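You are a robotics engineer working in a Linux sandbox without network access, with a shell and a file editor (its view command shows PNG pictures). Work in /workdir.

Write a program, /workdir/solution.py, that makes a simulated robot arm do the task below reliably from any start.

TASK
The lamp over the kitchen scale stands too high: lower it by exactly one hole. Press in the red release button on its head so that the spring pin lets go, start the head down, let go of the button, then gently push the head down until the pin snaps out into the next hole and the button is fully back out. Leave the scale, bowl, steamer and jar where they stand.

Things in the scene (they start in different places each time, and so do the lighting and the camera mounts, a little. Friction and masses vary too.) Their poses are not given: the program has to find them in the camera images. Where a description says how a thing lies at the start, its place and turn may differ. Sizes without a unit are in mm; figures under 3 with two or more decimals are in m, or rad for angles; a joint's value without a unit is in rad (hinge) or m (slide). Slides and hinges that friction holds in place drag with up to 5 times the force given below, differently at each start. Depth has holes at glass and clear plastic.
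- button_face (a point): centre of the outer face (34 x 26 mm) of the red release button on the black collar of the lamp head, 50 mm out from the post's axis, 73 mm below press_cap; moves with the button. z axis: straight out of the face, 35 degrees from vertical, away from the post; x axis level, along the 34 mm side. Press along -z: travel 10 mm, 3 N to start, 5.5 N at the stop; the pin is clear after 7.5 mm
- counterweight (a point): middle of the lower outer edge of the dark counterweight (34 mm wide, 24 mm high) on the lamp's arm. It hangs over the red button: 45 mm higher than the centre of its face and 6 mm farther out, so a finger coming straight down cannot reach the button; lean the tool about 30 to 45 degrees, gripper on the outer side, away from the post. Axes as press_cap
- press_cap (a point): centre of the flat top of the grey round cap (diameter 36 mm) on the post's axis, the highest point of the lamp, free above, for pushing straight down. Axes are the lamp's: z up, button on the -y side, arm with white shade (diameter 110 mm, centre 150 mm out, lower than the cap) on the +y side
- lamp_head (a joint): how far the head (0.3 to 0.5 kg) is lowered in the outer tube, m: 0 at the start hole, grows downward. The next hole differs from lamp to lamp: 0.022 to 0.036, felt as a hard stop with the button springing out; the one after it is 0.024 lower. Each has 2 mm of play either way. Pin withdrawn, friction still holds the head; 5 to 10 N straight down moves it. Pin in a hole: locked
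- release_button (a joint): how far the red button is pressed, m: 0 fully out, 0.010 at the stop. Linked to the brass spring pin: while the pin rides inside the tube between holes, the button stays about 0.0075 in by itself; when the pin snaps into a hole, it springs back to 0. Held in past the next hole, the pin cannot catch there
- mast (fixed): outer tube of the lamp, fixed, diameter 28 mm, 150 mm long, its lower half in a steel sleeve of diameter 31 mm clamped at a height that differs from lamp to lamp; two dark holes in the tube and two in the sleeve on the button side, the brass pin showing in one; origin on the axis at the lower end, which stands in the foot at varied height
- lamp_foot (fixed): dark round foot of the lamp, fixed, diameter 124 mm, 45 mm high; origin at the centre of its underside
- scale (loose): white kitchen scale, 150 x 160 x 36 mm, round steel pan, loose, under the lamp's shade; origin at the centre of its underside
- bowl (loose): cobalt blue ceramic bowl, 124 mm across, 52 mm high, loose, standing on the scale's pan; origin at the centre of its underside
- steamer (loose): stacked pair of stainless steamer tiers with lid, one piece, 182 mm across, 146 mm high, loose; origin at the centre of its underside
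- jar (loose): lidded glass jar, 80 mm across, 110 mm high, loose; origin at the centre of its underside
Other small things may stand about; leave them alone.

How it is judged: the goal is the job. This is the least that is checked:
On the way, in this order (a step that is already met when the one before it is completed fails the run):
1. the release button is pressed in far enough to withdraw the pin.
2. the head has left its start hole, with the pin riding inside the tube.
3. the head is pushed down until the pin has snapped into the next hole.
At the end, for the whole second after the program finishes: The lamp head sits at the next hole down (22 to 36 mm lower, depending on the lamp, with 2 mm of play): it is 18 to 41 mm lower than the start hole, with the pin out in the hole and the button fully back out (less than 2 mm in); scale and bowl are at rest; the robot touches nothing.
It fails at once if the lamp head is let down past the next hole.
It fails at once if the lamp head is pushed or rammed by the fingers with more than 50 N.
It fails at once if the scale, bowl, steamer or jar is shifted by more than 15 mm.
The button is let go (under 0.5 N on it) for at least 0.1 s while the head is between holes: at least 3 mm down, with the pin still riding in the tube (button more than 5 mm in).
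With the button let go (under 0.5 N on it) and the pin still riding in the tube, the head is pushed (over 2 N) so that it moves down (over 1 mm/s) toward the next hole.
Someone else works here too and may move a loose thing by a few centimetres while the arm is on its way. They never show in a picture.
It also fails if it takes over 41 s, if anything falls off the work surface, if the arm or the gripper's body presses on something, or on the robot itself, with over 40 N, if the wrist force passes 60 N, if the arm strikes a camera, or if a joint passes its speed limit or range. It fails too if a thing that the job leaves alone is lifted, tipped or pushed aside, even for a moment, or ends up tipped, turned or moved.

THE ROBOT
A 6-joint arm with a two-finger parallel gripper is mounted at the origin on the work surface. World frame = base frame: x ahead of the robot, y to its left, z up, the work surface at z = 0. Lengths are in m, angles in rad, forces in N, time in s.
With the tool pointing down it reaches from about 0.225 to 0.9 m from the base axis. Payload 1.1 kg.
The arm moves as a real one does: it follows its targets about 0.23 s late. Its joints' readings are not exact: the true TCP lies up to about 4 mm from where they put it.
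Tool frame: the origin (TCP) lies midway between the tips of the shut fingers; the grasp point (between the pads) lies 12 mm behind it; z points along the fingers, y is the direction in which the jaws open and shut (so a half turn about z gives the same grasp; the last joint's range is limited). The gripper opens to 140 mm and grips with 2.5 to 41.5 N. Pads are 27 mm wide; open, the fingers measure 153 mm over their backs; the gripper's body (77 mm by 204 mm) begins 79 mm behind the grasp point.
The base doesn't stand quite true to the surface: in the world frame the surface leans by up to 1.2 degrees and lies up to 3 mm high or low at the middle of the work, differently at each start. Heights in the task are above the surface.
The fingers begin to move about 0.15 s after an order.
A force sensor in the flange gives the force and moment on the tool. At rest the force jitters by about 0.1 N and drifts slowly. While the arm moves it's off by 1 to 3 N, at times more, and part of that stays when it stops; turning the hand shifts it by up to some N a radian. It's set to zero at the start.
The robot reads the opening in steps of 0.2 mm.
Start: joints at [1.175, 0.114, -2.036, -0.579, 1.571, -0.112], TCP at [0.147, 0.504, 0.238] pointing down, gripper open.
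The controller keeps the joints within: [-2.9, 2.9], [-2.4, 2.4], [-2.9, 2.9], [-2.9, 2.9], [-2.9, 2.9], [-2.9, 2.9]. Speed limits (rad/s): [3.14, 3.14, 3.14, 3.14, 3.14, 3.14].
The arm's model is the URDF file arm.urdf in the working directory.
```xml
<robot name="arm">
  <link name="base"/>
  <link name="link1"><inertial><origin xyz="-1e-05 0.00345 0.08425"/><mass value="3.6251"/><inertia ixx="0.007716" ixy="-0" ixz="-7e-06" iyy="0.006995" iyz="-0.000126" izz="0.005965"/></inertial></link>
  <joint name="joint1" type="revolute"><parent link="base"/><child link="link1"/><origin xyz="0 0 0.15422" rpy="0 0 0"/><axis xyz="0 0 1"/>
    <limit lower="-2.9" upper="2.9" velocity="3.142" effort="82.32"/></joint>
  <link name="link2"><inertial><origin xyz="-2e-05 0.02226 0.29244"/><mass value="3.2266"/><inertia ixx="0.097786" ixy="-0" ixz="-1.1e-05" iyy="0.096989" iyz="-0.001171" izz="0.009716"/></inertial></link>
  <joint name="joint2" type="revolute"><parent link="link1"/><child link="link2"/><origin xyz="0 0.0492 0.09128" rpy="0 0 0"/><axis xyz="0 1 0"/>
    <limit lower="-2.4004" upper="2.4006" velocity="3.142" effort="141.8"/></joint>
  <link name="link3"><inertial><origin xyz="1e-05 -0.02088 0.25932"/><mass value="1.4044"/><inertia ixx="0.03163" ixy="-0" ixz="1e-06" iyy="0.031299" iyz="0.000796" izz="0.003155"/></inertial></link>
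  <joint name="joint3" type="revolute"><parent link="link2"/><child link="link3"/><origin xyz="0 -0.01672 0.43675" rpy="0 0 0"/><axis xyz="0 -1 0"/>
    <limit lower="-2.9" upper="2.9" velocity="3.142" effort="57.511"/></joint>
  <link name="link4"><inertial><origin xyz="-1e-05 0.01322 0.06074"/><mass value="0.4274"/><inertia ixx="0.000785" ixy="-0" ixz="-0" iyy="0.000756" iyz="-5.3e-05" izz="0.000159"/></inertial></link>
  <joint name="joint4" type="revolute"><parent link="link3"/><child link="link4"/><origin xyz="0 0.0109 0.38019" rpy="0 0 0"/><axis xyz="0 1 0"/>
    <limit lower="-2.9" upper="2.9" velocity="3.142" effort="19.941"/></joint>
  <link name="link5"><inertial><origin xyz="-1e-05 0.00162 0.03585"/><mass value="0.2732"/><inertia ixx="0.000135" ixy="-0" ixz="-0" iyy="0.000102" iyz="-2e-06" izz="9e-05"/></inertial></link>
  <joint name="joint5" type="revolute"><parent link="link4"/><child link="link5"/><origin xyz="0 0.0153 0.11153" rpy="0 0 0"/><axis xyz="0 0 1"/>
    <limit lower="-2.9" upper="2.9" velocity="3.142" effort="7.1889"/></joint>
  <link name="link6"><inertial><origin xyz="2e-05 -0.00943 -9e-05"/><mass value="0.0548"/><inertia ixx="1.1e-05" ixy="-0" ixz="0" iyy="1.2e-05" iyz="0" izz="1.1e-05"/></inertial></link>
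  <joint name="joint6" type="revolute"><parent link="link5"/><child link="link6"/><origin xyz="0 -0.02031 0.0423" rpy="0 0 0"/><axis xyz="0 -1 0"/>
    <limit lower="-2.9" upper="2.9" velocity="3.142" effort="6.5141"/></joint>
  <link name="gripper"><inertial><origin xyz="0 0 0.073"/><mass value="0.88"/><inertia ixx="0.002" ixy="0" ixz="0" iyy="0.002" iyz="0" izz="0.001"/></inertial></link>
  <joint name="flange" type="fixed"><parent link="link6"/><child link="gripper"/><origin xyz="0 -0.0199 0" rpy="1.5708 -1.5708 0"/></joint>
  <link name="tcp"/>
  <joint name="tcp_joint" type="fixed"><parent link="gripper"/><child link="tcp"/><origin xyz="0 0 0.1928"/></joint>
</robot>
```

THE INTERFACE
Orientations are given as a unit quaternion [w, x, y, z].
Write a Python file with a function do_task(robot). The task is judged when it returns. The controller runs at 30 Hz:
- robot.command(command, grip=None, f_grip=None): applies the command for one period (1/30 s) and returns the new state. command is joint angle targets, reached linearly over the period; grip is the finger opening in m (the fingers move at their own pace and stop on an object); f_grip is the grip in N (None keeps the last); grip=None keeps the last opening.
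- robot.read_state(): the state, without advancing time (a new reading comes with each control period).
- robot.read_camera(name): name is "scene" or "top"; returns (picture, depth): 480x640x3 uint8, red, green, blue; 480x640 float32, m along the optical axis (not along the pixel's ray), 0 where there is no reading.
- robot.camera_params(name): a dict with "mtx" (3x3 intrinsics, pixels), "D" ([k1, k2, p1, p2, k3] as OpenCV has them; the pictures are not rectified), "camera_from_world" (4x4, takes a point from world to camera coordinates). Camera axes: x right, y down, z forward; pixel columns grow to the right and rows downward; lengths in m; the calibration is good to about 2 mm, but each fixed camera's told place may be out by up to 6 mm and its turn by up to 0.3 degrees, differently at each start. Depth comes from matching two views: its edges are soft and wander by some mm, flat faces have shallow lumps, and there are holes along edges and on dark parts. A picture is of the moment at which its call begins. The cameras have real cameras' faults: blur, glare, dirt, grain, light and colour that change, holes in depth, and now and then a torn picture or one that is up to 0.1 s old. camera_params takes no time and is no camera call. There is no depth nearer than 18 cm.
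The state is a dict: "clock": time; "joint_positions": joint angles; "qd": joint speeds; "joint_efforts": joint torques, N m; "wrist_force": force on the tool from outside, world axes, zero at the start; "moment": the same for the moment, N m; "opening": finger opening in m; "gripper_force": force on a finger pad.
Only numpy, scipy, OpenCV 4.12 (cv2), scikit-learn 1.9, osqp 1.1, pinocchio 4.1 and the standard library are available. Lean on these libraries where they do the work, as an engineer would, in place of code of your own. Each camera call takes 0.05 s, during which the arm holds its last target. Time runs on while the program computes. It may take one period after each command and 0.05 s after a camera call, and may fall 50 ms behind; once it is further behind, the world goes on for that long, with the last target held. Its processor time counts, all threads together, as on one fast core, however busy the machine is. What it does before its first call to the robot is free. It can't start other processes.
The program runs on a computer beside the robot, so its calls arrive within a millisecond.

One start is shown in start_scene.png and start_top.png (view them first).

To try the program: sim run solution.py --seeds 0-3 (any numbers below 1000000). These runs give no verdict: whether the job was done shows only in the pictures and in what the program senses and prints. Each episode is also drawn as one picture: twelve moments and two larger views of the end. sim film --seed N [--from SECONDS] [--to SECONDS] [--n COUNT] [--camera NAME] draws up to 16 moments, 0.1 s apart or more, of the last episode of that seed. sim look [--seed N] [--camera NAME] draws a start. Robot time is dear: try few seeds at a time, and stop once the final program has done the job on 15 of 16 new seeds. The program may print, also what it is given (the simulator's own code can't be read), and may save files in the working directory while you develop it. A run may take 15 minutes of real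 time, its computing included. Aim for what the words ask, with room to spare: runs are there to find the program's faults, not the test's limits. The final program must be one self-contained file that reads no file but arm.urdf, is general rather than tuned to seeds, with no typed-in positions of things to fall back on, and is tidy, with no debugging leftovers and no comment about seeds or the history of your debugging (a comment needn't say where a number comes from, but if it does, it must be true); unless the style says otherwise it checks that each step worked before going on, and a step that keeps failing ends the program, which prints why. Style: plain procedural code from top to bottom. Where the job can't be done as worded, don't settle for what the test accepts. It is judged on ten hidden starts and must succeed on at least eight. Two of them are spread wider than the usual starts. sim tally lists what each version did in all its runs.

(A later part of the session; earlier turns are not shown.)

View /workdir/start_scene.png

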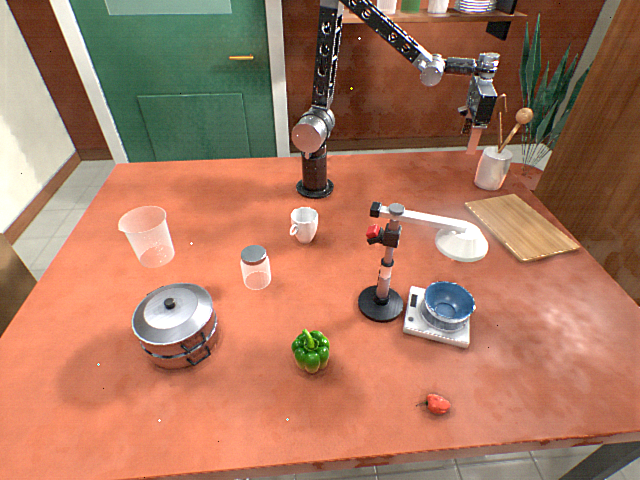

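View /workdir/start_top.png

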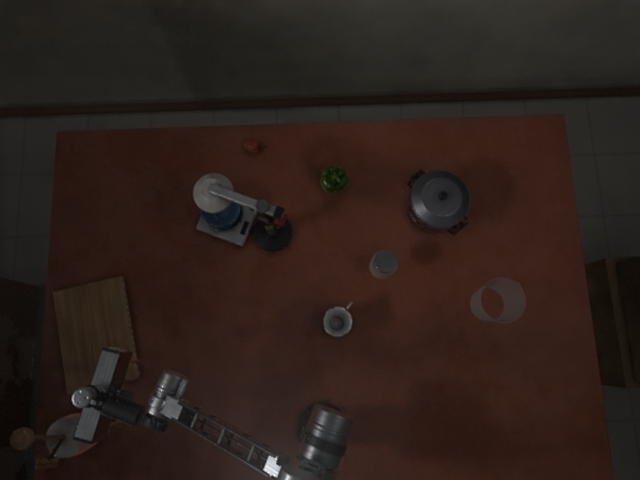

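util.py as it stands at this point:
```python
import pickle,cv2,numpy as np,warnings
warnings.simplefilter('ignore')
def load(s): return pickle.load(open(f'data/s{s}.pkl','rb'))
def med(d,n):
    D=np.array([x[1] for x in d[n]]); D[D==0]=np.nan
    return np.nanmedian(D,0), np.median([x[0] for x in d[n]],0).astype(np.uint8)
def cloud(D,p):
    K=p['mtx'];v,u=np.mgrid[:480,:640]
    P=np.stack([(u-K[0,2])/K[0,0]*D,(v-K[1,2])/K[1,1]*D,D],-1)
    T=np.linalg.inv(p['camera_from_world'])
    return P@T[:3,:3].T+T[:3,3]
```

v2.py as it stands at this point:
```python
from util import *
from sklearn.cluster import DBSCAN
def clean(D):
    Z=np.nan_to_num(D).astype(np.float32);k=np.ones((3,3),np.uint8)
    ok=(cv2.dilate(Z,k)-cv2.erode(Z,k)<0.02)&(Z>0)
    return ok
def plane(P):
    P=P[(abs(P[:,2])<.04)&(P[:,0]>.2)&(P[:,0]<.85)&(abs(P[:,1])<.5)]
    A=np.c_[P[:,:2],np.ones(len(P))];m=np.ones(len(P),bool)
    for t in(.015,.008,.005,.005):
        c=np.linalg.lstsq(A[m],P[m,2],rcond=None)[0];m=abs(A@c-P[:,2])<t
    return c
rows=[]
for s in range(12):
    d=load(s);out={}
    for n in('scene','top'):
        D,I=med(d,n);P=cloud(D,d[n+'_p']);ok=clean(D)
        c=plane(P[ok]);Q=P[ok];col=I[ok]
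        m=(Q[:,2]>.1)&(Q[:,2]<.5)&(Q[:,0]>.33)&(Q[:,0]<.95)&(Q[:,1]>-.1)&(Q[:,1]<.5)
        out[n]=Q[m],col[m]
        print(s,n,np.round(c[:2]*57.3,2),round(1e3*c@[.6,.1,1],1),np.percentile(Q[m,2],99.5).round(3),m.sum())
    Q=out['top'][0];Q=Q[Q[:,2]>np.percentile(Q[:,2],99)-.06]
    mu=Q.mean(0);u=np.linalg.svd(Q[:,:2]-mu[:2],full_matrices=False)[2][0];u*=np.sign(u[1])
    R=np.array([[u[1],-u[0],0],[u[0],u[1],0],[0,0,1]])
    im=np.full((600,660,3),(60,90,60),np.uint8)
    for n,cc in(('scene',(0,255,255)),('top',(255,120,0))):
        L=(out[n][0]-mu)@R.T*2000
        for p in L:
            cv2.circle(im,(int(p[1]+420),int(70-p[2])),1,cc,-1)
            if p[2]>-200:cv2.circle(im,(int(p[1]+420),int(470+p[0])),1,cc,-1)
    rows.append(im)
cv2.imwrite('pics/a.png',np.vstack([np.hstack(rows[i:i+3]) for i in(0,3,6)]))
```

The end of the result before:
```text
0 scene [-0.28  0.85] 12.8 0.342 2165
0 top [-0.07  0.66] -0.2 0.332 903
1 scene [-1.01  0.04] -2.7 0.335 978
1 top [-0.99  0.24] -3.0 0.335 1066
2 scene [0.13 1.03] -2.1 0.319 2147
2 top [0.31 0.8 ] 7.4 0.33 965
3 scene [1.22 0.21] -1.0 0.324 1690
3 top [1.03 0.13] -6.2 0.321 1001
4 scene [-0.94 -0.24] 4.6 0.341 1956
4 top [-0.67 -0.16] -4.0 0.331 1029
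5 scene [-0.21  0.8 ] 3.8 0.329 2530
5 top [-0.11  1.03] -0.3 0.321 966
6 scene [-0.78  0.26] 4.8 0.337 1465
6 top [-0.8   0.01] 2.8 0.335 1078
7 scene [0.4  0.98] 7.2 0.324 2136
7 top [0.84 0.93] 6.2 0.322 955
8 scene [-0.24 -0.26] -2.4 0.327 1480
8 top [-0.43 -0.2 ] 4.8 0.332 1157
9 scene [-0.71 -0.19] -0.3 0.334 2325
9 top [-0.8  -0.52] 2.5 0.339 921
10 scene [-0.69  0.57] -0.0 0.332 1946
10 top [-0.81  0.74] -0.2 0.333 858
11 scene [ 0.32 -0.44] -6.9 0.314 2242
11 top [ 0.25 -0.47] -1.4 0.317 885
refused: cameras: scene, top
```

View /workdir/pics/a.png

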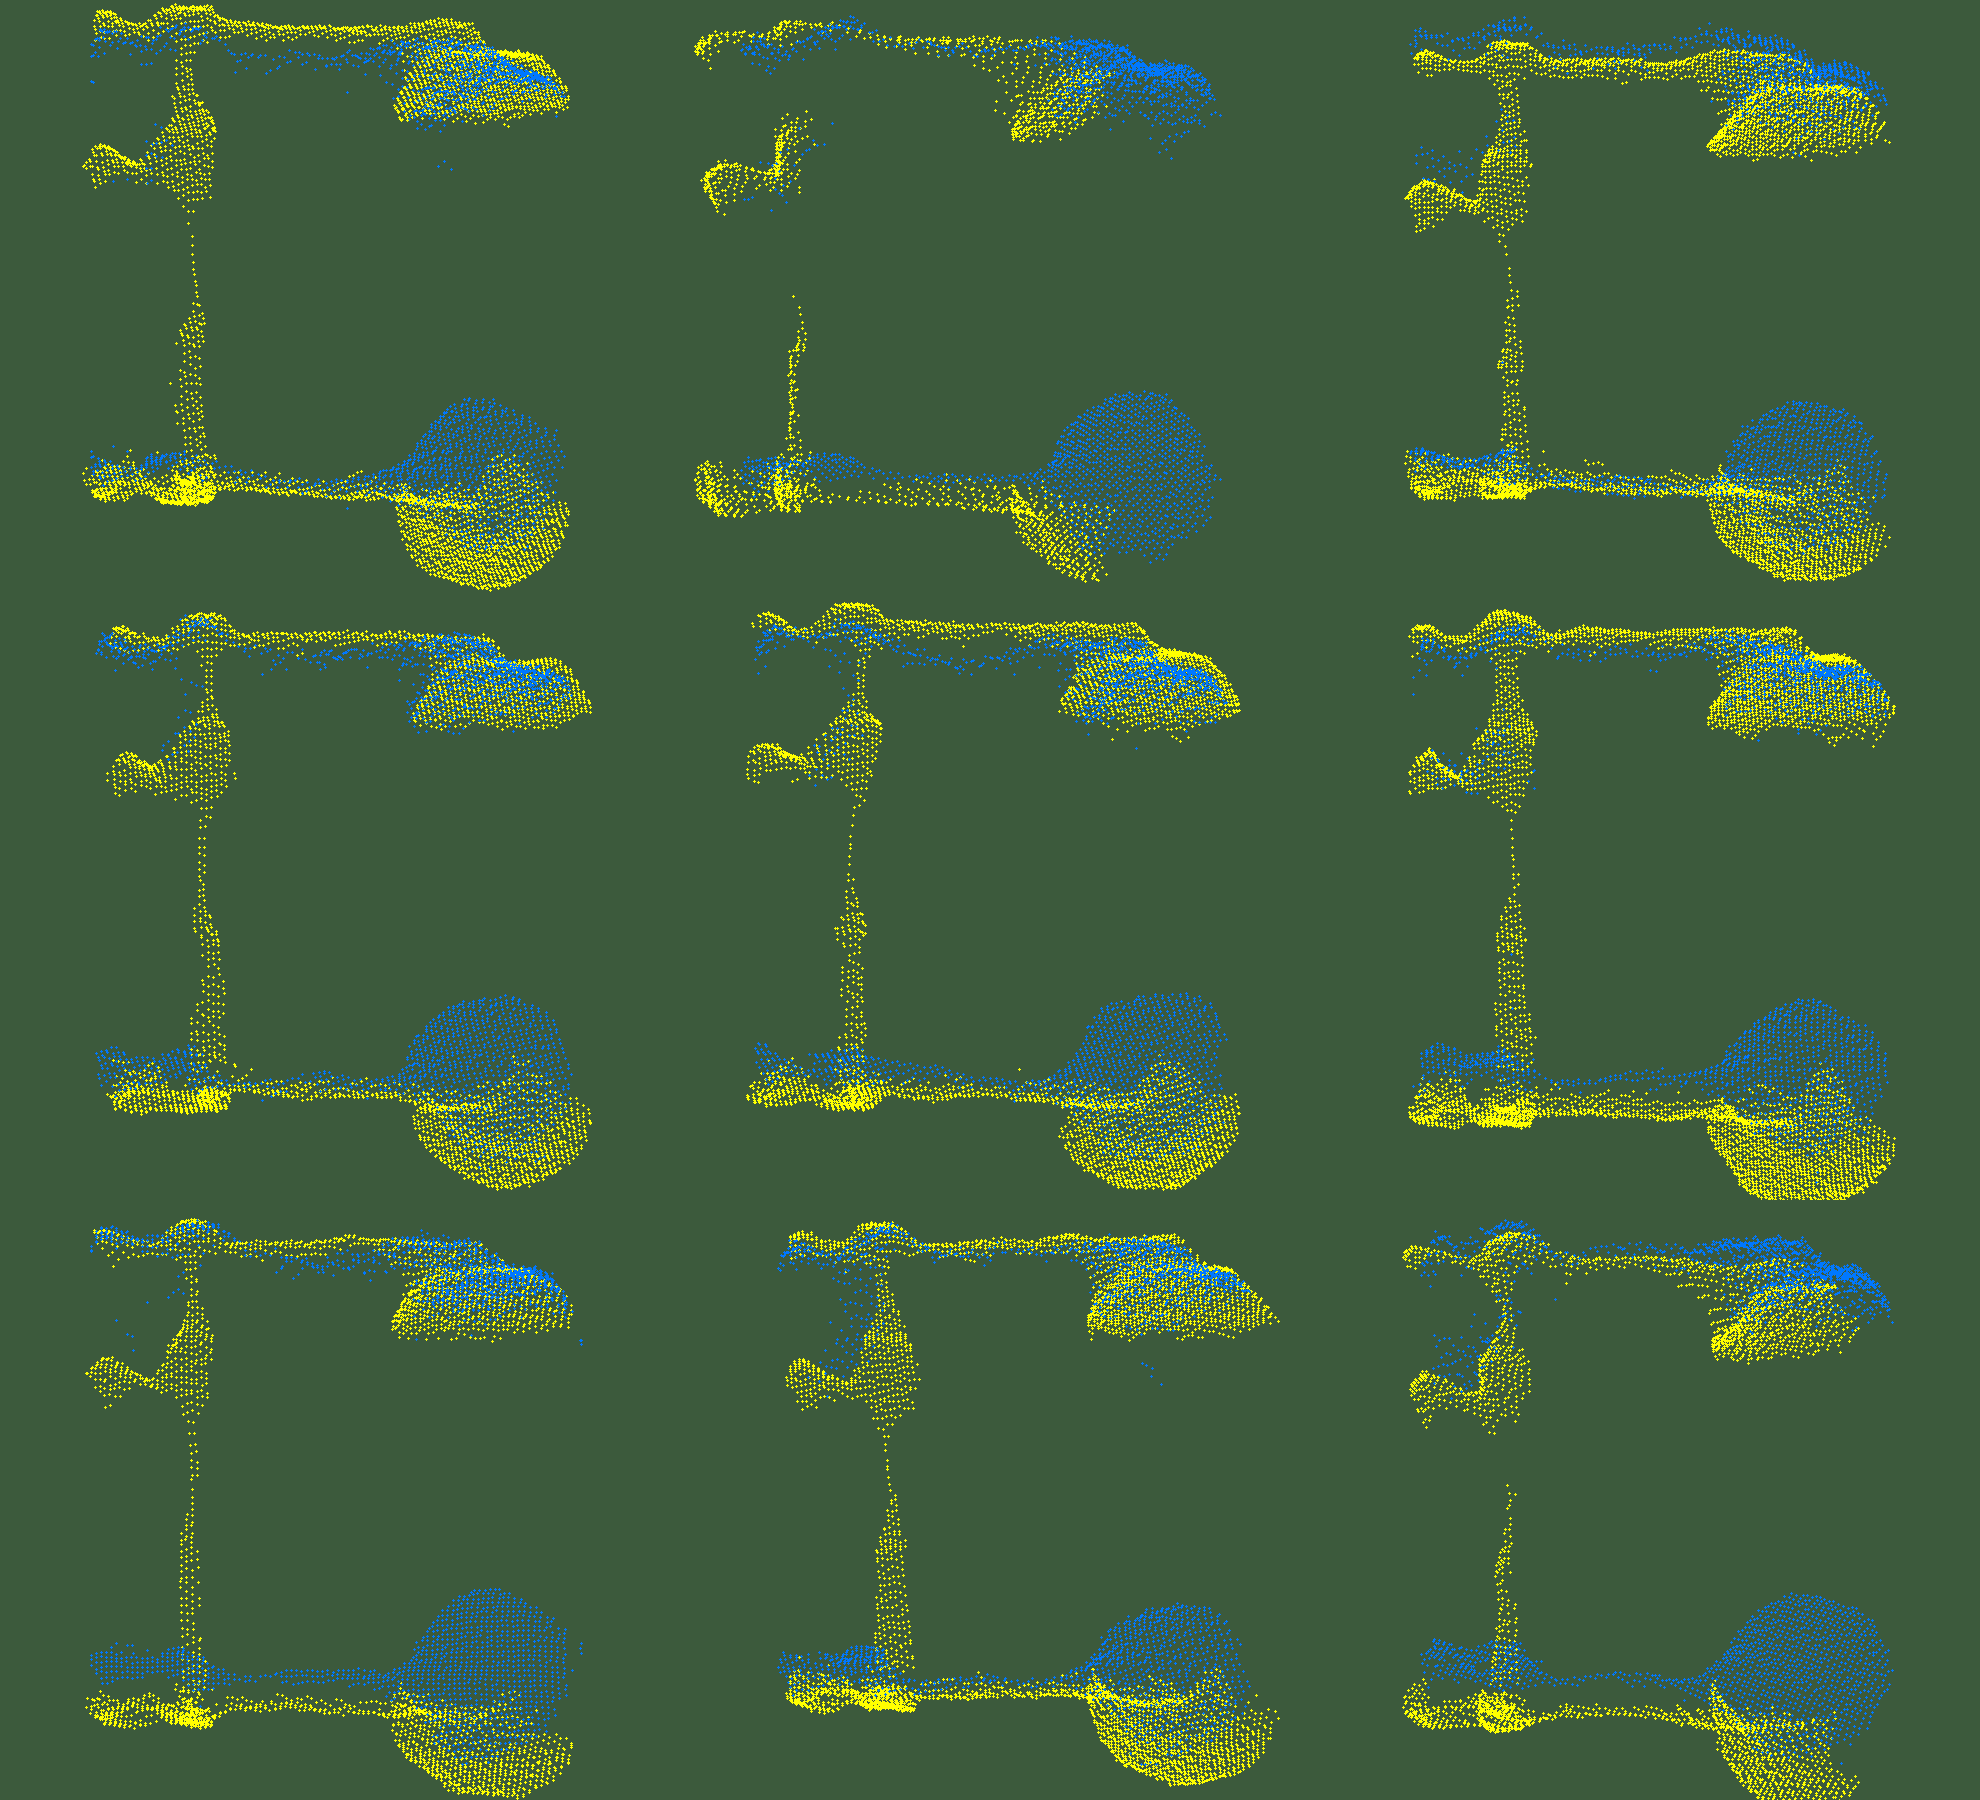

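```bash
cd /workdir; cat > v3.py <<'E'
from util import *
from scipy.optimize import least_squares
from sklearn.cluster import DBSCAN
exec(open('v2.py').read().split('rows=[]')[0])
def box(P,c,h):
    d=abs(P-c)-h
    return np.linalg.norm(np.maximum(d,0),axis=1)+np.minimum(d.max(1),0)
def cone(P,y,z0,z1,r0,r1):
    r=np.hypot(P[:,0],P[:,1]-y);k=(r1-r0)/(z1-z0)
    a=(r-r0-k*(P[:,2]-z0))/np.hypot(1,k);b=np.maximum(z0-P[:,2],P[:,2]-z1)
    return np.hypot(np.maximum(a,0),np.maximum(b,0))+np.minimum(np.maximum(a,b),0)
c35,s35=np.cos(np.radians(35)),np.sin(np.radians(35))
RB=np.array([[1,0,0],[0,c35,-s35],[0,s35,c35]])
def sdf(P,m):
    B=(P-[0,-50,-73])@RB
    return np.min([cone(P,0,-9,0,18,18),box(P,[0,55,m[0]-7],[m[1],100,7]),box(P,[0,-46,-16],[17,10,12]),
      cone(P,150,m[2],m[3],55,m[4]),box(P,[0,0,m[5]],[m[6],m[6],m[7]]),cone(P,0,-260,-9,m[8],m[8]),box(B,[0,0,-14],[17,13,14]),box(P,[0,-30,m[9]],[14,15,8])],0)
def loc(Q,p,n):
    y=np.array([-np.sin(p[3]),np.cos(p[3]),0]);y-=n*(y@n);y/=np.linalg.norm(y)
    return (Q-p[:3])@np.c_[np.cross(y,n),y,n]*1e3
m=np.array([-9,10,-58,-23,24,-68,19,22,12,-90.])
S=[]
for s in range(12):
    d=load(s);o=[]
    for n in('top','scene'):
        D,I=med(d,n);P=cloud(D,d[n+'_p']);ok=clean(D);c=plane(P[ok]);Q=P[ok]
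        Q=Q[(Q[:,2]>.2)&(Q[:,2]<.5)&(Q[:,0]>.33)&(Q[:,0]<.95)&(Q[:,1]>-.1)&(Q[:,1]<.5)]
        N=np.r_[-c[:2],1];N/=np.linalg.norm(N)
        if n=='top':
            T=Q[Q[:,2]>np.percentile(Q[:,2],99)-.06];mu=T.mean(0);u=np.linalg.svd(T[:,:2]-mu[:2],full_matrices=False)[2][0];u*=np.sign(u[1])
            p=np.r_[mu[:2]-.12*u,np.percentile(T[:,2],99),np.arctan2(-u[0],u[1])]
        S.append([Q,p.copy(),N,n])
for it in range(4):
    for e in S: e[1]=least_squares(lambda p:sdf(loc(e[0],p,e[2]),m),e[1],loss='soft_l1',f_scale=2,x_scale=[1,1,1,8]).x
    L=np.vstack([loc(*e[:3]) for e in S if e[3]=='scene'])
    m=least_squares(lambda m:sdf(L,m),m,loss='soft_l1',f_scale=2).x;print(m.round(1))
for a,b in zip(S[::2],S[1::2]): print((b[1]*[1e3,1e3,1e3,57.3]).round(1),((a[1]-b[1])*[1e3,1e3,1e3,57.3]).round(1),[np.mean(abs(sdf(loc(*e[:3]),m))).round(1) for e in(a,b)])
im=np.zeros((1300,1500,3),np.uint8)
for p in L[::2]:
    cv2.circle(im,(int(p[1]*5+400),int(50-p[2]*5)),1,(0,255,255),-1)
    if p[2]>-35:cv2.circle(im,(int(p[1]*5+400),int(950+p[0]*5)),1,(0,255,255),-1)
yy,zz=np.mgrid[-80:220:.2,-130:10:.2];G=np.c_[0*yy.ravel(),yy.ravel(),zz.ravel()];G=G[abs(sdf(G,m))<.2]
im[(50-G[:,2]*5).astype(int),(G[:,1]*5+400).astype(int)]=(0,0,255)
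cv2.imwrite('pics/a.png',im)
E
python3 v3.py
```

View /workdir/pics/a.png

```text
[ -9.4  10.1 -59.4 -24.1  27.3 -78.7  18.2  21.4  11.4 -84.4]
[ -9.7  10.3 -59.  -24.4  28.  -78.9  17.6  21.5  10.7 -84.7]
[ -9.8  10.5 -58.6 -24.5  28.4 -78.9  17.3  21.7  10.1 -84.8]
[ -9.9  10.5 -58.4 -24.6  28.6 -79.   17.1  21.7   9.9 -84.9]
[597.1  76.6 341.7 -27.2] [-4.5  8.  -9.9 -3.4] [np.float64(2.2), np.float64(1.0)]
[497.4 247.6 334.2  37.9] [-14.2  -2.6  -0.5  -4.7] [np.float64(2.2), np.float64(1.7)]
[640.6  73.3 318.7  -3.4] [11.2 -3.6  8.4  0.9] [np.float64(2.2), np.float64(1.1)]
[517.7   1.2 323.3 -19.1] [-5.3 -4.2 -4.  -2. ] [np.float64(2.1), np.float64(1.2)]
[550.6   4.  341.4 -26.3] [ 7.9 -0.3 -8.6  3.1] [np.float64(2.1), np.float64(1.2)]
[668.6 -19.  327.5 -13. ] [-3.  -3.4 -5.8  1.3] [np.float64(2.1), np.float64(1.1)]
[483.7  24.9 336.5  -2.3] [-5.6  0.9 -1.4  0.5] [np.float64(2.0), np.float64(1.3)]
[586.4 117.3 323.8 -15.7] [-1.3 -5.  -3.5 -0.5] [np.float64(2.3), np.float64(1.0)]
[572.6 116.7 324.   17.3] [-5.6 -6.9  8.3  0.7] [np.float64(2.2), np.float64(1.2)]
[666.5 -62.9 334.   -2.4] [13.8  6.1  2.2  2.5] [np.float64(2.4), np.float64(1.0)]
[546.1  82.7 333.1 -29.9] [-12.5  -0.4  -3.8  -4.2] [np.float64(2.1), np.float64(1.1)]
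[578.1 -15.8 313.2 -36. ] [ 1.1 -3.2  4.1  1.8] [np.float64(2.3), np.float64(1.1)]
```

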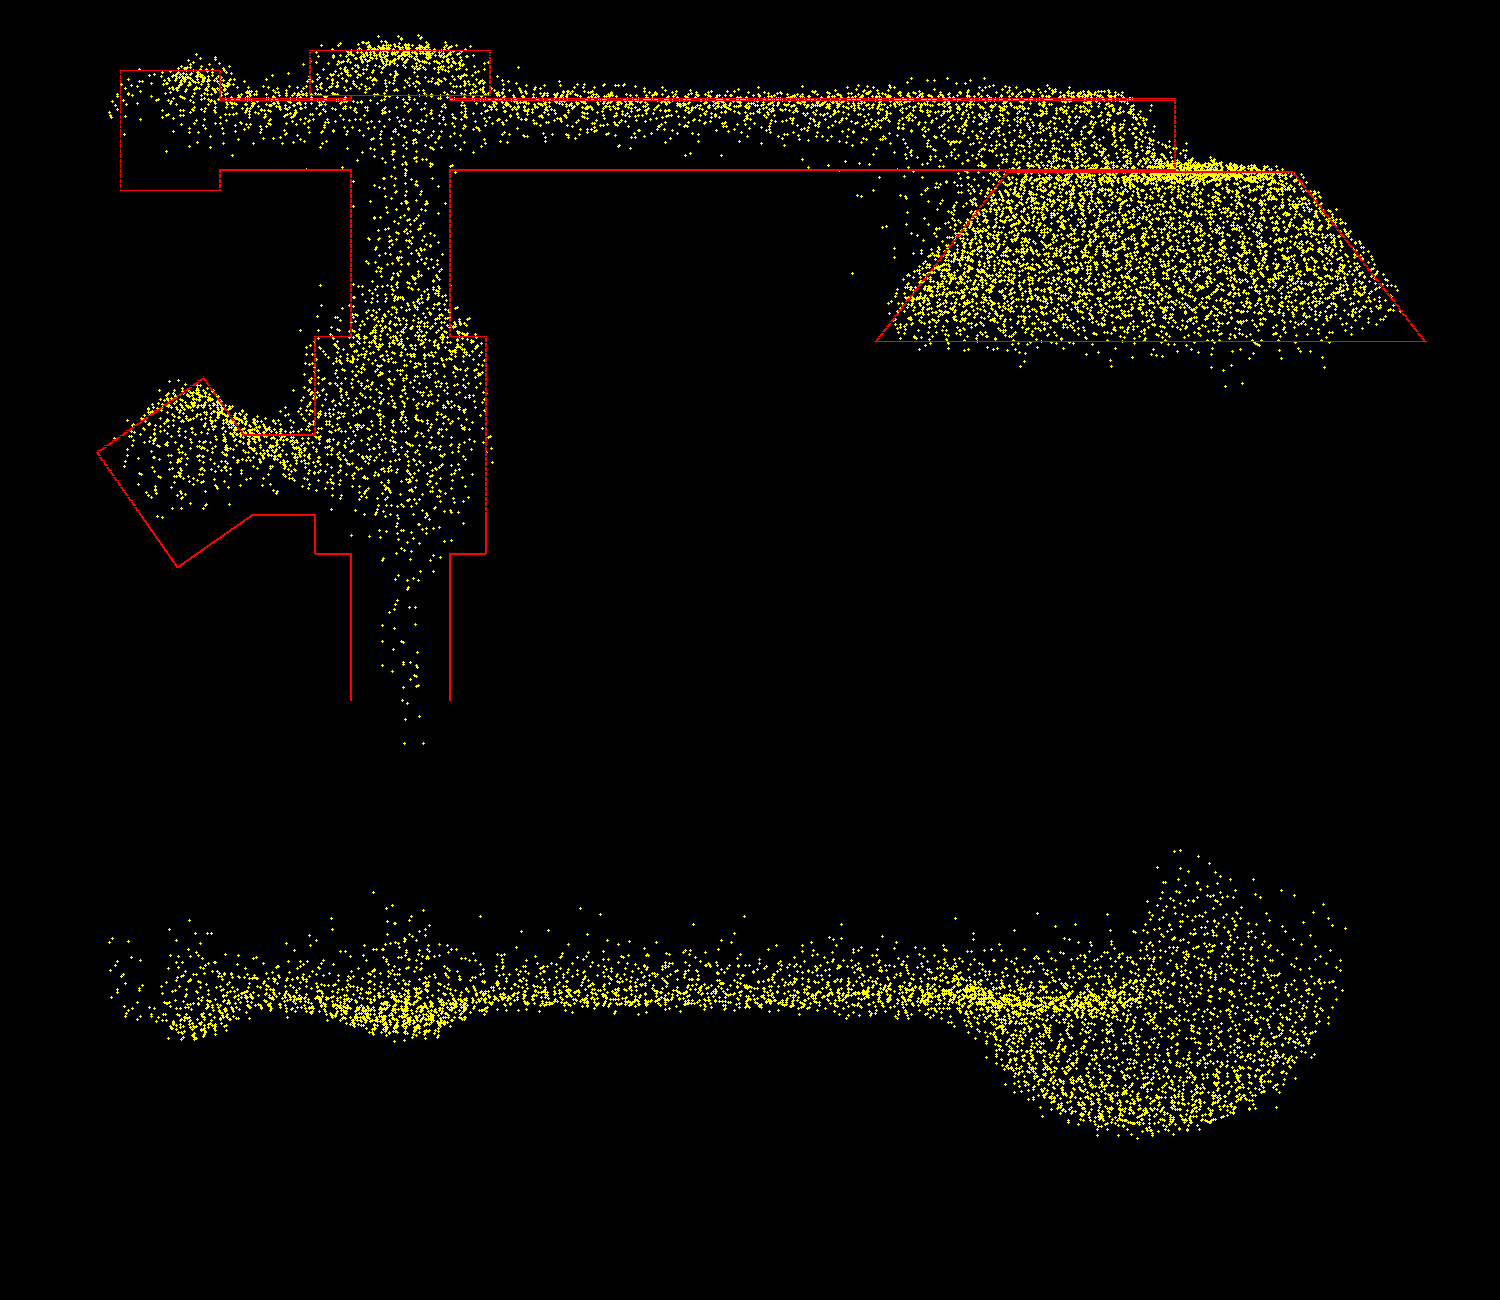

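```bash
cd /workdir; cat > base.py <<'E'
"""Lower the lamp head by one hole.

The depth cameras give the lamp's pose to about a centimetre; three light touches refine it.
The shut fingers then press the button, start the head down, let go, and push the cap to the next hole.
"""
import cv2
import numpy as np
import pinocchio as pin
from scipy.optimize import least_squares
from scipy.spatial.transform import Rotation
from sklearn.cluster import DBSCAN

DT = 1 / 30
JOINT_LIMITS = np.array([2.9, 2.4, 2.9, 2.9, 2.9, 2.9]) - 0.05

# Lamp frame: origin on top of the cap, z up the post, shade towards +y, button towards -y.
BUTTON = np.array([0.0, -0.050, -0.073])
BUTTON_AXES = Rotation.from_euler("x", 35, degrees=True).as_matrix()

MODEL = pin.buildModelFromUrdf("arm.urdf")
DATA = MODEL.createData()
TCP = MODEL.getFrameId("tcp")


class StepFailed(Exception):
    pass


# ---------------------------------------------------------------- seeing

def read_cloud(robot, camera, frames=5):
    """World points from the median of several depth pictures, without the smeared edges."""
    stack = np.sort([robot.read_camera(camera)[1] for _ in range(frames)], axis=0)
    holes = (stack == 0).sum(axis=0)
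    middle = np.minimum((holes + frames) // 2, frames - 1)
    depth = np.take_along_axis(stack, middle[None], axis=0)[0]
    step = cv2.morphologyEx(depth, cv2.MORPH_GRADIENT, np.ones((3, 3), np.uint8))
    rows, cols = np.nonzero((depth > 0) & (step < 0.02))
    params = robot.camera_params(camera)
    pixels = np.column_stack([cols, rows]).astype(np.float32)[:, None]
    rays = cv2.undistortPoints(pixels, params["mtx"], params["D"])[:, 0]
    points = np.column_stack([rays, np.ones(len(rays))]) * depth[rows, cols, None]
    pose = np.linalg.inv(params["camera_from_world"])
    points = points @ pose[:3, :3].T + pose[:3, 3]
    return points[np.hypot(points[:, 0], points[:, 1]) < 1.1]


def surface_normal(points):
    points = points[abs(points[:, 2]) < 0.04][::20]
    if len(points) < 200:
        raise StepFailed("the work surface is not in the depth picture")
    design = np.column_stack([points[:, :2], np.ones(len(points))])
    plane = least_squares(lambda c: design @ c - points[:, 2], np.zeros(3), loss="cauchy", f_scale=0.003).x
    normal = np.array([-plane[0], -plane[1], 1.0])
    return normal / np.linalg.norm(normal)


def off_the_arm(points, q):
    """The points that lie clear of the arm's links."""
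    tcp = tool_pose(q)[0]
    chain = [np.zeros(3)] + [DATA.oMi[j].translation.copy() for j in range(2, 7)] + [tcp]
    for a, b in zip(chain, chain[1:]):
        along = np.clip((points - a) @ (b - a) / ((b - a) @ (b - a)), 0, 1)
        points = points[np.linalg.norm(points - a - along[:, None] * (b - a), axis=1) > 0.11]
    return points


def box_distance(points, centre, half):
    d = abs(points - centre) - half
    return np.linalg.norm(np.maximum(d, 0), axis=1) + np.minimum(d.max(axis=1), 0)


def cone_distance(points, y, bottom, top, r_bottom, r_top):
    slope = (r_top - r_bottom) / (top - bottom)
    radius = np.hypot(points[:, 0], points[:, 1] - y)
    side = (radius - r_bottom - slope * (points[:, 2] - bottom)) / np.hypot(1, slope)
    ends = np.maximum(bottom - points[:, 2], points[:, 2] - top)
    return np.hypot(np.maximum(side, 0), np.maximum(ends, 0)) + np.minimum(np.maximum(side, ends), 0)


def lamp_axes(yaw, up):
    y = np.array([-np.sin(yaw), np.cos(yaw), 0.0])
    y -= (y @ up) * up
    y /= np.linalg.norm(y)
    return np.column_stack([np.cross(y, up), y, up])


def lamp_distance(pose, points, up):
    """Signed distance of world points from a lamp head standing at pose = (x, y, z, yaw)."""
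    p = (points - pose[:3]) @ lamp_axes(pose[3], up)
    return np.min([
        cone_distance(p, 0, -0.010, 0, 0.018, 0.018),                              # cap
        cone_distance(p, 0, -0.260, -0.010, 0.010, 0.010),                         # post
        cone_distance(p, 0.150, -0.058, -0.024, 0.055, 0.028),                     # shade
        box_distance(p, [0, 0.055, -0.017], [0.010, 0.100, 0.007]),                # arm
        box_distance(p, [0, -0.046, -0.016], [0.017, 0.010, 0.012]),               # counterweight
        box_distance(p, [0, 0, -0.079], [0.017, 0.017, 0.022]),                    # collar
        box_distance(p, [0, -0.030, -0.085], [0.014, 0.015, 0.008]),               # button's bracket
        box_distance((p - BUTTON) @ BUTTON_AXES, [0, 0, -0.014], [0.017, 0.013, 0.014]),
    ], axis=0)


def fit_lamp(points, guess, up):
    """The fitted pose, and the share of the points that lie on the lamp."""
    points = points[::1 + len(points) // 800]
    fit = least_squares(lamp_distance, guess, args=(points, up), loss="soft_l1", f_scale=0.002,
                        x_scale=[1, 1, 1, 8], max_nfev=30, ftol=1e-4)
    return fit.x, np.mean(abs(fit.fun) < 0.006)


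def find_lamp(robot):
    """The top of the cap and the lamp's axes, or None if nothing in view has the lamp's shape."""
    q = robot.read_state()["joint_positions"]
    clouds = [read_cloud(robot, camera) for camera in ("scene", "top")]
    up = sum(surface_normal(cloud) for cloud in clouds)
    up /= np.linalg.norm(up)
    clouds = [off_the_arm(c[(c[:, 2] > 0.19) & (c[:, 2] < 0.55)], q) for c in clouds]
    points = np.vstack(clouds)[::3]
    if len(points) < 100:
        return None

    labels = DBSCAN(eps=0.035, min_samples=4).fit_predict(points)
    best, best_score = None, 0
    for label in range(labels.max() + 1):
        group = points[labels == label]
        if len(group) < 100:
            continue
        height = np.percentile(group[:, 2], 99)
        head = group[group[:, 2] > height - 0.06, :2]
        centre = head.mean(axis=0)
        long_axis = np.linalg.svd(head - centre, full_matrices=False)[2][0]
        for y in (long_axis, -long_axis):
            pose, share = fit_lamp(group, [*(centre - 0.11 * y), height, np.arctan2(-y[0], y[1])], up)
            if share > 0.5 and share * len(group) > best_score:
                best, best_score = pose, share * len(group)
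    if best is None:
        return None

    # Each camera has its own calibration error, so each gets its own fit.
    poses, weights = [], []
    for cloud, weight in zip(clouds, (0.6, 0.4)):
        near = cloud[lamp_distance(best, cloud, up) < 0.025]
        if len(near) > 200:
            pose, share = fit_lamp(near, best, up)
            if share > 0.75:
                poses.append(pose)
                weights.append(weight)
    if not poses:
        return None
    pose = np.average(poses, axis=0, weights=weights)
    return pose[:3], lamp_axes(pose[3], up)


# ---------------------------------------------------------------- moving

def tool_pose(q):
    pin.framesForwardKinematics(MODEL, DATA, np.asarray(q))
    return DATA.oMf[TCP].translation.copy(), DATA.oMf[TCP].rotation.copy()


def solve_joints(position, rotation, q):
    for _ in range(50):
        p, r = tool_pose(q)
        error = np.concatenate([position - p, pin.log3(rotation @ r.T)])
        if np.linalg.norm(error) < 1e-6 and np.all(abs(q) < JOINT_LIMITS):
            return q
        jacobian = pin.computeFrameJacobian(MODEL, DATA, q, TCP, pin.LOCAL_WORLD_ALIGNED)
        change = np.linalg.solve(jacobian.T @ jacobian + 1e-6 * np.eye(6), jacobian.T @ error)
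        q = q + change / max(1, abs(change).max() / 0.3)
    raise StepFailed(f"the arm cannot reach {np.round(position, 3)}")
E
cat > tp.py <<'E'
from util import *
import base,time
class R:
    def __init__(s,d): s.d=d;s.i=0
    def read_state(s): return s.d['state']
    def read_camera(s,n): s.i+=1; return s.d[n][s.i%5]
    def camera_params(s,n): return s.d[n+'_p']
for s in range(12):
    r=R(load(s));t=time.process_time();p,A=base.find_lamp(r);print(s,(p*1e3).round(1),np.degrees(np.arctan2(A[1,0],A[0,0])).round(1),A[:,2].round(3),round(time.process_time()-t,2))
E
OMP_NUM_THREADS=1 python3 tp.py
cat > e1.py <<'E'
import sys; sys.path.insert(0,'/workdir')
from base import *
import pickle
def do_task(robot):
    o,A=find_lamp(robot); print(o,A,robot.read_state()['clock'])
    S={'q':np.array(robot.read_state()['joint_positions'])};log=[]
    def cmd(q):
        S['q']=q;s=robot.command(q,grip=0,f_grip=40);log.append((q,s));return s
    def jm(p,R,T,seed=None):
        q0=S['q'];q1=solve_joints(p,R,q0 if seed is None else seed);n=int(T*30)
        for i in range(1,n+1):
            u=i/n;cmd(q0+(q1-q0)*(u**3*(10-15*u+6*u*u)))
    def wait(T):
        for i in range(int(T*30)): s=cmd(S['q'])
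        return s
    p,R=tool_pose(S['q']);print(R)
    jm(np.r_[p[:2],o[2]+.08],R,1.2)
    Rd=A@np.diag([1,-1,-1.])
    if Rd[:,0]@R[:,0]<0: Rd=A@np.diag([-1,1,-1.])
    jm(o+[0,0,.07],Rd,2);jm(o+[0,0,.015],Rd,.8);print(S['q'])
    f0=wait(.7)['wrist_force'];p=o+[0,0,.015]
    for i in range(120):
        p=p-[0,0,.01/30];s=cmd(solve_joints(p,Rd,S['q']))
        if (s['wrist_force']-f0)[2]>3:break
    wait(1);jm(o+[0,0,.07],Rd,1);wait(.5)
    ims=[]
    P=np.array([.85,-.05,.55]);z=np.array([.6,0,-.8])
    for y in(np.array([0,1.,0]),np.array([.8,0,.6])):
        z=np.array([0,0,-1.]) ; y=np.array([0,1.,0]) if y[1] else np.array([1.,0,0])
        if y@tool_pose(S['q'])[1][:,1]<0:y=-y
        jm(np.array([.8,-.05,.5]),np.c_[np.cross(y,z),y,z],1.5);wait(.6);ims.append((robot.read_camera('scene'),robot.read_state()))
    pickle.dump((log,ims,o,A,robot.camera_params('scene')),open('data/e1.pkl','wb'))
E
sim run e1.py --seeds 2
cat > v4.py <<'E'
from util import *
from base import *
log,ims,o,A,cp=pickle.load(open('data/e1.pkl','rb'))
np.set_printoptions(suppress=True,precision=2,linewidth=150)
for q,s in log[110:270:2]: print(round(s['clock'],2),(tool_pose(q)[0]-o)*1e3,(tool_pose(s['joint_positions'])[0]-o)*1e3,s['wrist_force'],s['opening'])
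r=[]
for (I,D),s in ims:
    p,R=tool_pose(s['joint_positions']);c=cp['camera_from_world']@np.r_[p,1];u=cp['mtx']@c[:3]/c[2];print(u,c[2])
    u=u.astype(int);r.append(cv2.resize(I[max(0,u[1]-170):max(0,u[1]-170)+200,u[0]-100:u[0]+100,::-1],None,fx=4.5,fy=4.5,interpolation=cv2.INTER_CUBIC))
cv2.imwrite('pics/a.png',np.hstack(r))
E
python3 v4.py
```

View /workdir/pics/a.png

```text
0 [595.3  79.2 337.6] -28.4 [ 0.003 -0.014  1.   ] 0.68
1 [497.2 250.5 333.8] 38.6 [ 0.018 -0.002  1.   ] 0.69
2 [644.   71.9 321.9] -3.5 [-0.004 -0.016  1.   ] 0.68
3 [518.6  -2.1 321.6] -18.7 [-0.02  -0.003  1.   ] 0.57
4 [553.9   3.7 337.7] -25.1 [0.014 0.003 1.   ] 0.84
5 [667.9 -20.6 324.9] -12.3 [ 0.003 -0.016  1.   ] 0.77
6 [483.1  25.2 335.6] -1.5 [ 0.014 -0.003  1.   ] 0.96
7 [585.3 115.3 322.3] -16.1 [-0.01  -0.017  1.   ] 0.79
8 [570.9 114.1 327.1] 17.8 [0.006 0.003 1.   ] 0.76
9 [667.4 -60.7 334.2] -3.1 [0.012 0.005 1.   ] 0.75
10 [547.1  78.9 331.3] -29.0 [ 0.013 -0.011  1.   ] 0.8
11 [578.7 -17.1 314.4] -35.1 [-0.004  0.007  1.   ] 0.55
seed 2: ran (14.87 s, 0.11 s of it while the program computed)
  peaks (forces smoothed over 0.04 s; joint_speed as a share of its limit): {'wrist_N': 9.21, 'joint_speed': 0.59}
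  printed:
    [0.64164908 0.07224454 0.32193438] [[ 0.99729524  0.07340879 -0.00365532]
     [-0.07345929  0.99716268 -0.01644154]
     [ 0.002438    0.01666559  0.99985815]] 0.6083
    [[ 2.80013475e-01  9.59995994e-01 -3.81112518e-04]
     [ 9.59995605e-01 -2.80013708e-01 -8.72642158e-04]
     [-9.44449705e-04 -1.21514779e-04 -9.99999547e-01]]
    [ 0.01517818  0.27855165 -1.54779779 -0.25945777  1.58717757  0.08871191]
seed 2 drawn, picture: /workdir/pics/film_13_2.png
1 run
4.31 [ 0.74  0.01 30.01] [ 0.79  0.93 54.83] [-1.11 -1.05  0.64] 0.000376
4.38 [ 0.48  0.01 23.29] [ 0.82  0.68 47.38] [-2.27 -1.1   0.73] 0.000376
4.44 [ 0.22  0.   18.51] [ 0.72  0.49 39.71] [-1.46 -0.74  0.37] 0.000376
4.51 [ 0.06  0.   15.87] [ 0.53  0.34 32.53] [-3.05 -0.34  1.13] 0.000376
4.58 [ 0.    0.   15.04] [ 0.29  0.22 26.48] [-1.35 -0.14  0.65] 0.000376
4.64 [-0. -0. 15.] [ 0.11  0.14 21.99] [-1.31 -1.3   0.75] 0.000376
4.71 [-0. -0. 15.] [ 0.03  0.08 19.15] [-1.39 -1.71  0.79] 0.000376
4.78 [-0. -0. 15.] [ 0.06  0.05 17.58] [-0.49 -1.04 -0.13] 0.000376
4.84 [-0. -0. 15.] [ 0.12  0.03 16.74] [-1.1  -0.45  0.25] 0.000376
4.91 [-0. -0. 15.] [ 0.14  0.02 16.26] [-1.25 -1.06  0.18] 0.000376
4.97 [-0. -0. 15.] [ 0.14  0.01 15.91] [-1.5  -1.22  0.16] 0.000376
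5.04 [-0. -0. 15.] [ 0.11  0.01 15.65] [-1.6  -0.91  0.07] 0.000376
5.11 [-0. -0. 15.] [ 0.09  0.01 15.47] [-1.12 -1.27  0.08] 0.000376
5.17 [-0. -0. 15.] [ 0.07  0.   15.32] [-1.36 -0.78  0.28] 0.000376
5.24 [-0. -0. 15.] [ 0.05  0.01 15.22] [-1.38 -0.95  0.19] 0.000376
5.31 [-0. -0. 15.] [ 0.04  0.   15.15] [-1.36 -0.72  0.42] 0.000376
5.38 [-0.   -0.   14.33] [ 0.03  0.   15.1 ] [-1.4  -0.69  0.47] 0.000376
5.44 [-0.   -0.   13.67] [ 0.04  0.01 15.02] [-1.58 -0.74  0.79] 0.000376
5.51 [-0. -0. 13.] [ 0.05  0.   14.74] [-1.98 -1.06  0.7 ] 0.000376
5.58 [-0.   -0.   12.33] [ 0.03  0.01 14.28] [-1.87 -0.73  0.72] 0.000376
5.64 [-0.   -0.   11.67] [ 0.01  0.01 13.7 ] [-1.52 -0.59  0.75] 0.000376
5.71 [-0. -0. 11.] [-0.    0.   13.09] [-1.16 -1.25  0.96] 0.000376
5.78 [-0.   -0.   10.33] [-0.01  0.   12.45] [-1.5  -1.42  0.91] 0.000376
5.84 [-0.   -0.    9.67] [-0.    0.   11.81] [-1.63 -1.09  1.09] 0.000376
5.91 [-0. -0.  9.] [-0.    0.01 11.17] [-1.55 -1.09  1.  ] 0.000376
5.97 [-0.   -0.    8.33] [-0.    0.01 10.51] [-1.88 -0.78  0.76] 0.000376
6.04 [-0.   -0.    7.67] [-0.   -0.    9.86] [-1.56 -0.49  0.66] 0.000376
6.11 [-0. -0.  7.] [-0.    0.    9.19] [-1.67 -0.7   0.53] 0.000376
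6.17 [-0.   -0.    6.33] [0.   0.01 8.55] [-1.5  -0.6   0.88] 0.000376
6.24 [-0.   -0.    5.67] [-0.    0.01  7.87] [-1.5  -1.08  0.5 ] 0.000376
6.31 [-0. -0.  5.] [0.   0.   7.22] [-1.3  -1.06  0.17] 0.000376
6.38 [-0.   -0.    4.33] [-0.    0.    6.54] [-1.31 -1.02  0.2 ] 0.000376
6.44 [-0.   -0.    3.67] [0.   0.01 5.88] [-1.42 -0.96  0.6 ] 0.000376
6.51 [-0. -0.  3.] [0.   0.01 5.21] [-1.94 -1.31  0.46] 0.000376
6.58 [-0.   -0.    2.33] [-0.    0.01  4.55] [-1.58 -1.45 -0.18] 0.000376
6.64 [-0.   -0.    1.67] [0.   0.01 3.88] [-2.09 -1.05  0.3 ] 0.000376
6.71 [-0. -0.  1.] [0.06 0.   3.4 ] [-1.55 -1.24  0.99] 0.000376
6.78 [-0.   -0.    0.33] [0.19 0.01 3.34] [-5.62 -1.15  4.5 ] 0.000376
6.84 [-0.   -0.    0.33] [0.21 0.02 3.25] [-7.76 -1.33  7.34] 0.000376
6.91 [-0.   -0.    0.33] [0.21 0.01 2.98] [-7.84 -1.23  7.28] 0.000376
6.97 [-0.   -0.    0.33] [0.21 0.01 2.77] [-7.74 -1.41  7.21] 0.000376
7.04 [-0.   -0.    0.33] [0.21 0.02 2.65] [-7.6  -1.52  7.16] 0.000376
7.11 [-0.   -0.    0.33] [0.21 0.02 2.56] [-7.55 -1.29  7.41] 0.000376
7.17 [-0.   -0.    0.33] [0.21 0.02 2.51] [-7.45 -0.96  7.23] 0.000376
7.24 [-0.   -0.    0.33] [0.21 0.02 2.48] [-7.68 -1.4   7.41] 0.000376
7.31 [-0.   -0.    0.33] [0.21 0.02 2.46] [-7.67 -1.04  7.56] 0.000376
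7.38 [-0.   -0.    0.33] [0.21 0.02 2.46] [-7.79 -1.17  7.25] 0.000376
7.44 [-0.   -0.    0.33] [0.21 0.02 2.45] [-7.78 -1.24  7.41] 0.000376
7.51 [-0.   -0.    0.33] [0.21 0.02 2.45] [-7.7  -1.17  7.15] 0.000376
7.58 [-0.   -0.    0.33] [0.21 0.02 2.45] [-7.65 -1.09  7.22] 0.000376
7.64 [-0.   -0.    0.33] [0.21 0.02 2.44] [-7.51 -1.11  7.27] 0.000376
7.71 [-0.   -0.    0.33] [0.21 0.02 2.44] [-8.   -1.    7.26] 0.000376
7.78 [-0.   -0.    0.33] [0.21 0.02 2.44] [-7.52 -1.05  7.26] 0.000376
7.84 [0.02 0.   0.52] [0.21 0.02 2.44] [-8.16 -1.19  7.11] 0.000376
7.91 [0.11 0.   1.65] [0.21 0.02 2.45] [-7.75 -0.93  7.24] 0.000376
7.97 [0.32 0.   4.31] [0.21 0.02 2.45] [-7.76 -1.22  7.46] 0.000376
8.04 [0.63 0.01 8.7 ] [0.2  0.02 2.45] [-6.25 -0.84  5.89] 0.000376
8.11 [ 0.97  0.01 14.77] [-0.02 -0.    2.58] [-1.41 -0.85  0.75] 0.000376
8.18 [ 1.28  0.02 22.22] [-0.23  0.    3.92] [-1.98 -1.31 -0.37] 0.000376
8.24 [ 1.45  0.02 30.58] [0.2  0.   7.33] [-2.02 -0.6  -1.16] 0.000376
8.31 [ 1.45  0.02 39.27] [ 0.74  0.01 13.04] [-1.74 -0.29 -1.76] 0.000376
8.38 [ 1.28  0.02 47.68] [ 1.24  0.03 20.43] [-2.08 -0.87 -1.  ] 0.000376
8.44 [ 0.98  0.01 55.23] [ 1.56  0.03 28.65] [-0.37 -2.07 -0.92] 0.000376
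8.51 [ 0.63  0.01 61.42] [ 1.68  0.02 36.99] [-1.73 -1.36 -0.89] 0.000376
8.57 [ 0.32  0.   65.92] [ 1.61  0.02 44.93] [-1.32 -1.69 -1.64] 0.000376
8.64 [ 0.11  0.   68.65] [ 1.4   0.03 52.02] [-0.5 -2.1 -0.4] 0.000376
8.71 [ 0.02  0.   69.81] [ 1.13  0.02 57.92] [-1.33 -1.24 -1.44] 0.000376
8.78 [-0. -0. 70.] [ 0.83  0.02 62.37] [-1.45 -1.64 -0.56] 0.000376
8.84 [-0. -0. 70.] [ 0.56  0.01 65.37] [-1.76 -1.31  0.48] 0.000376
8.91 [-0. -0. 70.] [ 0.32  0.01 67.13] [-1.4  -0.94 -0.34] 0.000376
8.97 [-0. -0. 70.] [ 0.14  0.01 68.1 ] [-1.02 -1.1  -0.56] 0.000376
9.04 [-0. -0. 70.] [ 0.03  0.   68.65] [-1.3  -1.2  -0.56] 0.000376
9.11 [-0. -0. 70.] [-0.02  0.01 69.02] [-1.64 -0.75 -0.58] 0.000376
9.18 [-0. -0. 70.] [-0.04 -0.   69.29] [-1.38 -1.01 -0.78] 0.000376
9.24 [-0. -0. 70.] [-0.04  0.   69.49] [-1.43 -1.06 -0.94] 0.000376
9.31 [ 0.03 -0.01 70.02] [-0.04  0.   69.65] [-1.32 -1.08 -0.69] 0.000376
9.38 [ 0.71 -0.26 70.46] [-0.03  0.01 69.75] [-1.57 -1.15 -0.67] 0.000376
9.44 [ 3.04 -1.12 71.97] [ 0.01  0.01 69.94] [-1.37 -1.24 -0.64] 0.000376
9.51 [ 7.69 -2.88 74.99] [ 0.3  -0.15 70.78] [-2.11 -1.7  -0.81] 0.000376
9.57 [14.99 -5.74 79.74] [ 1.61 -0.64 72.36] [-2.15 -1.62 -0.75] 0.000376
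[319.2  200.47   1.  ] 0.5407096737019524
[319.08 200.58   1.  ] 0.5407138964734717
```

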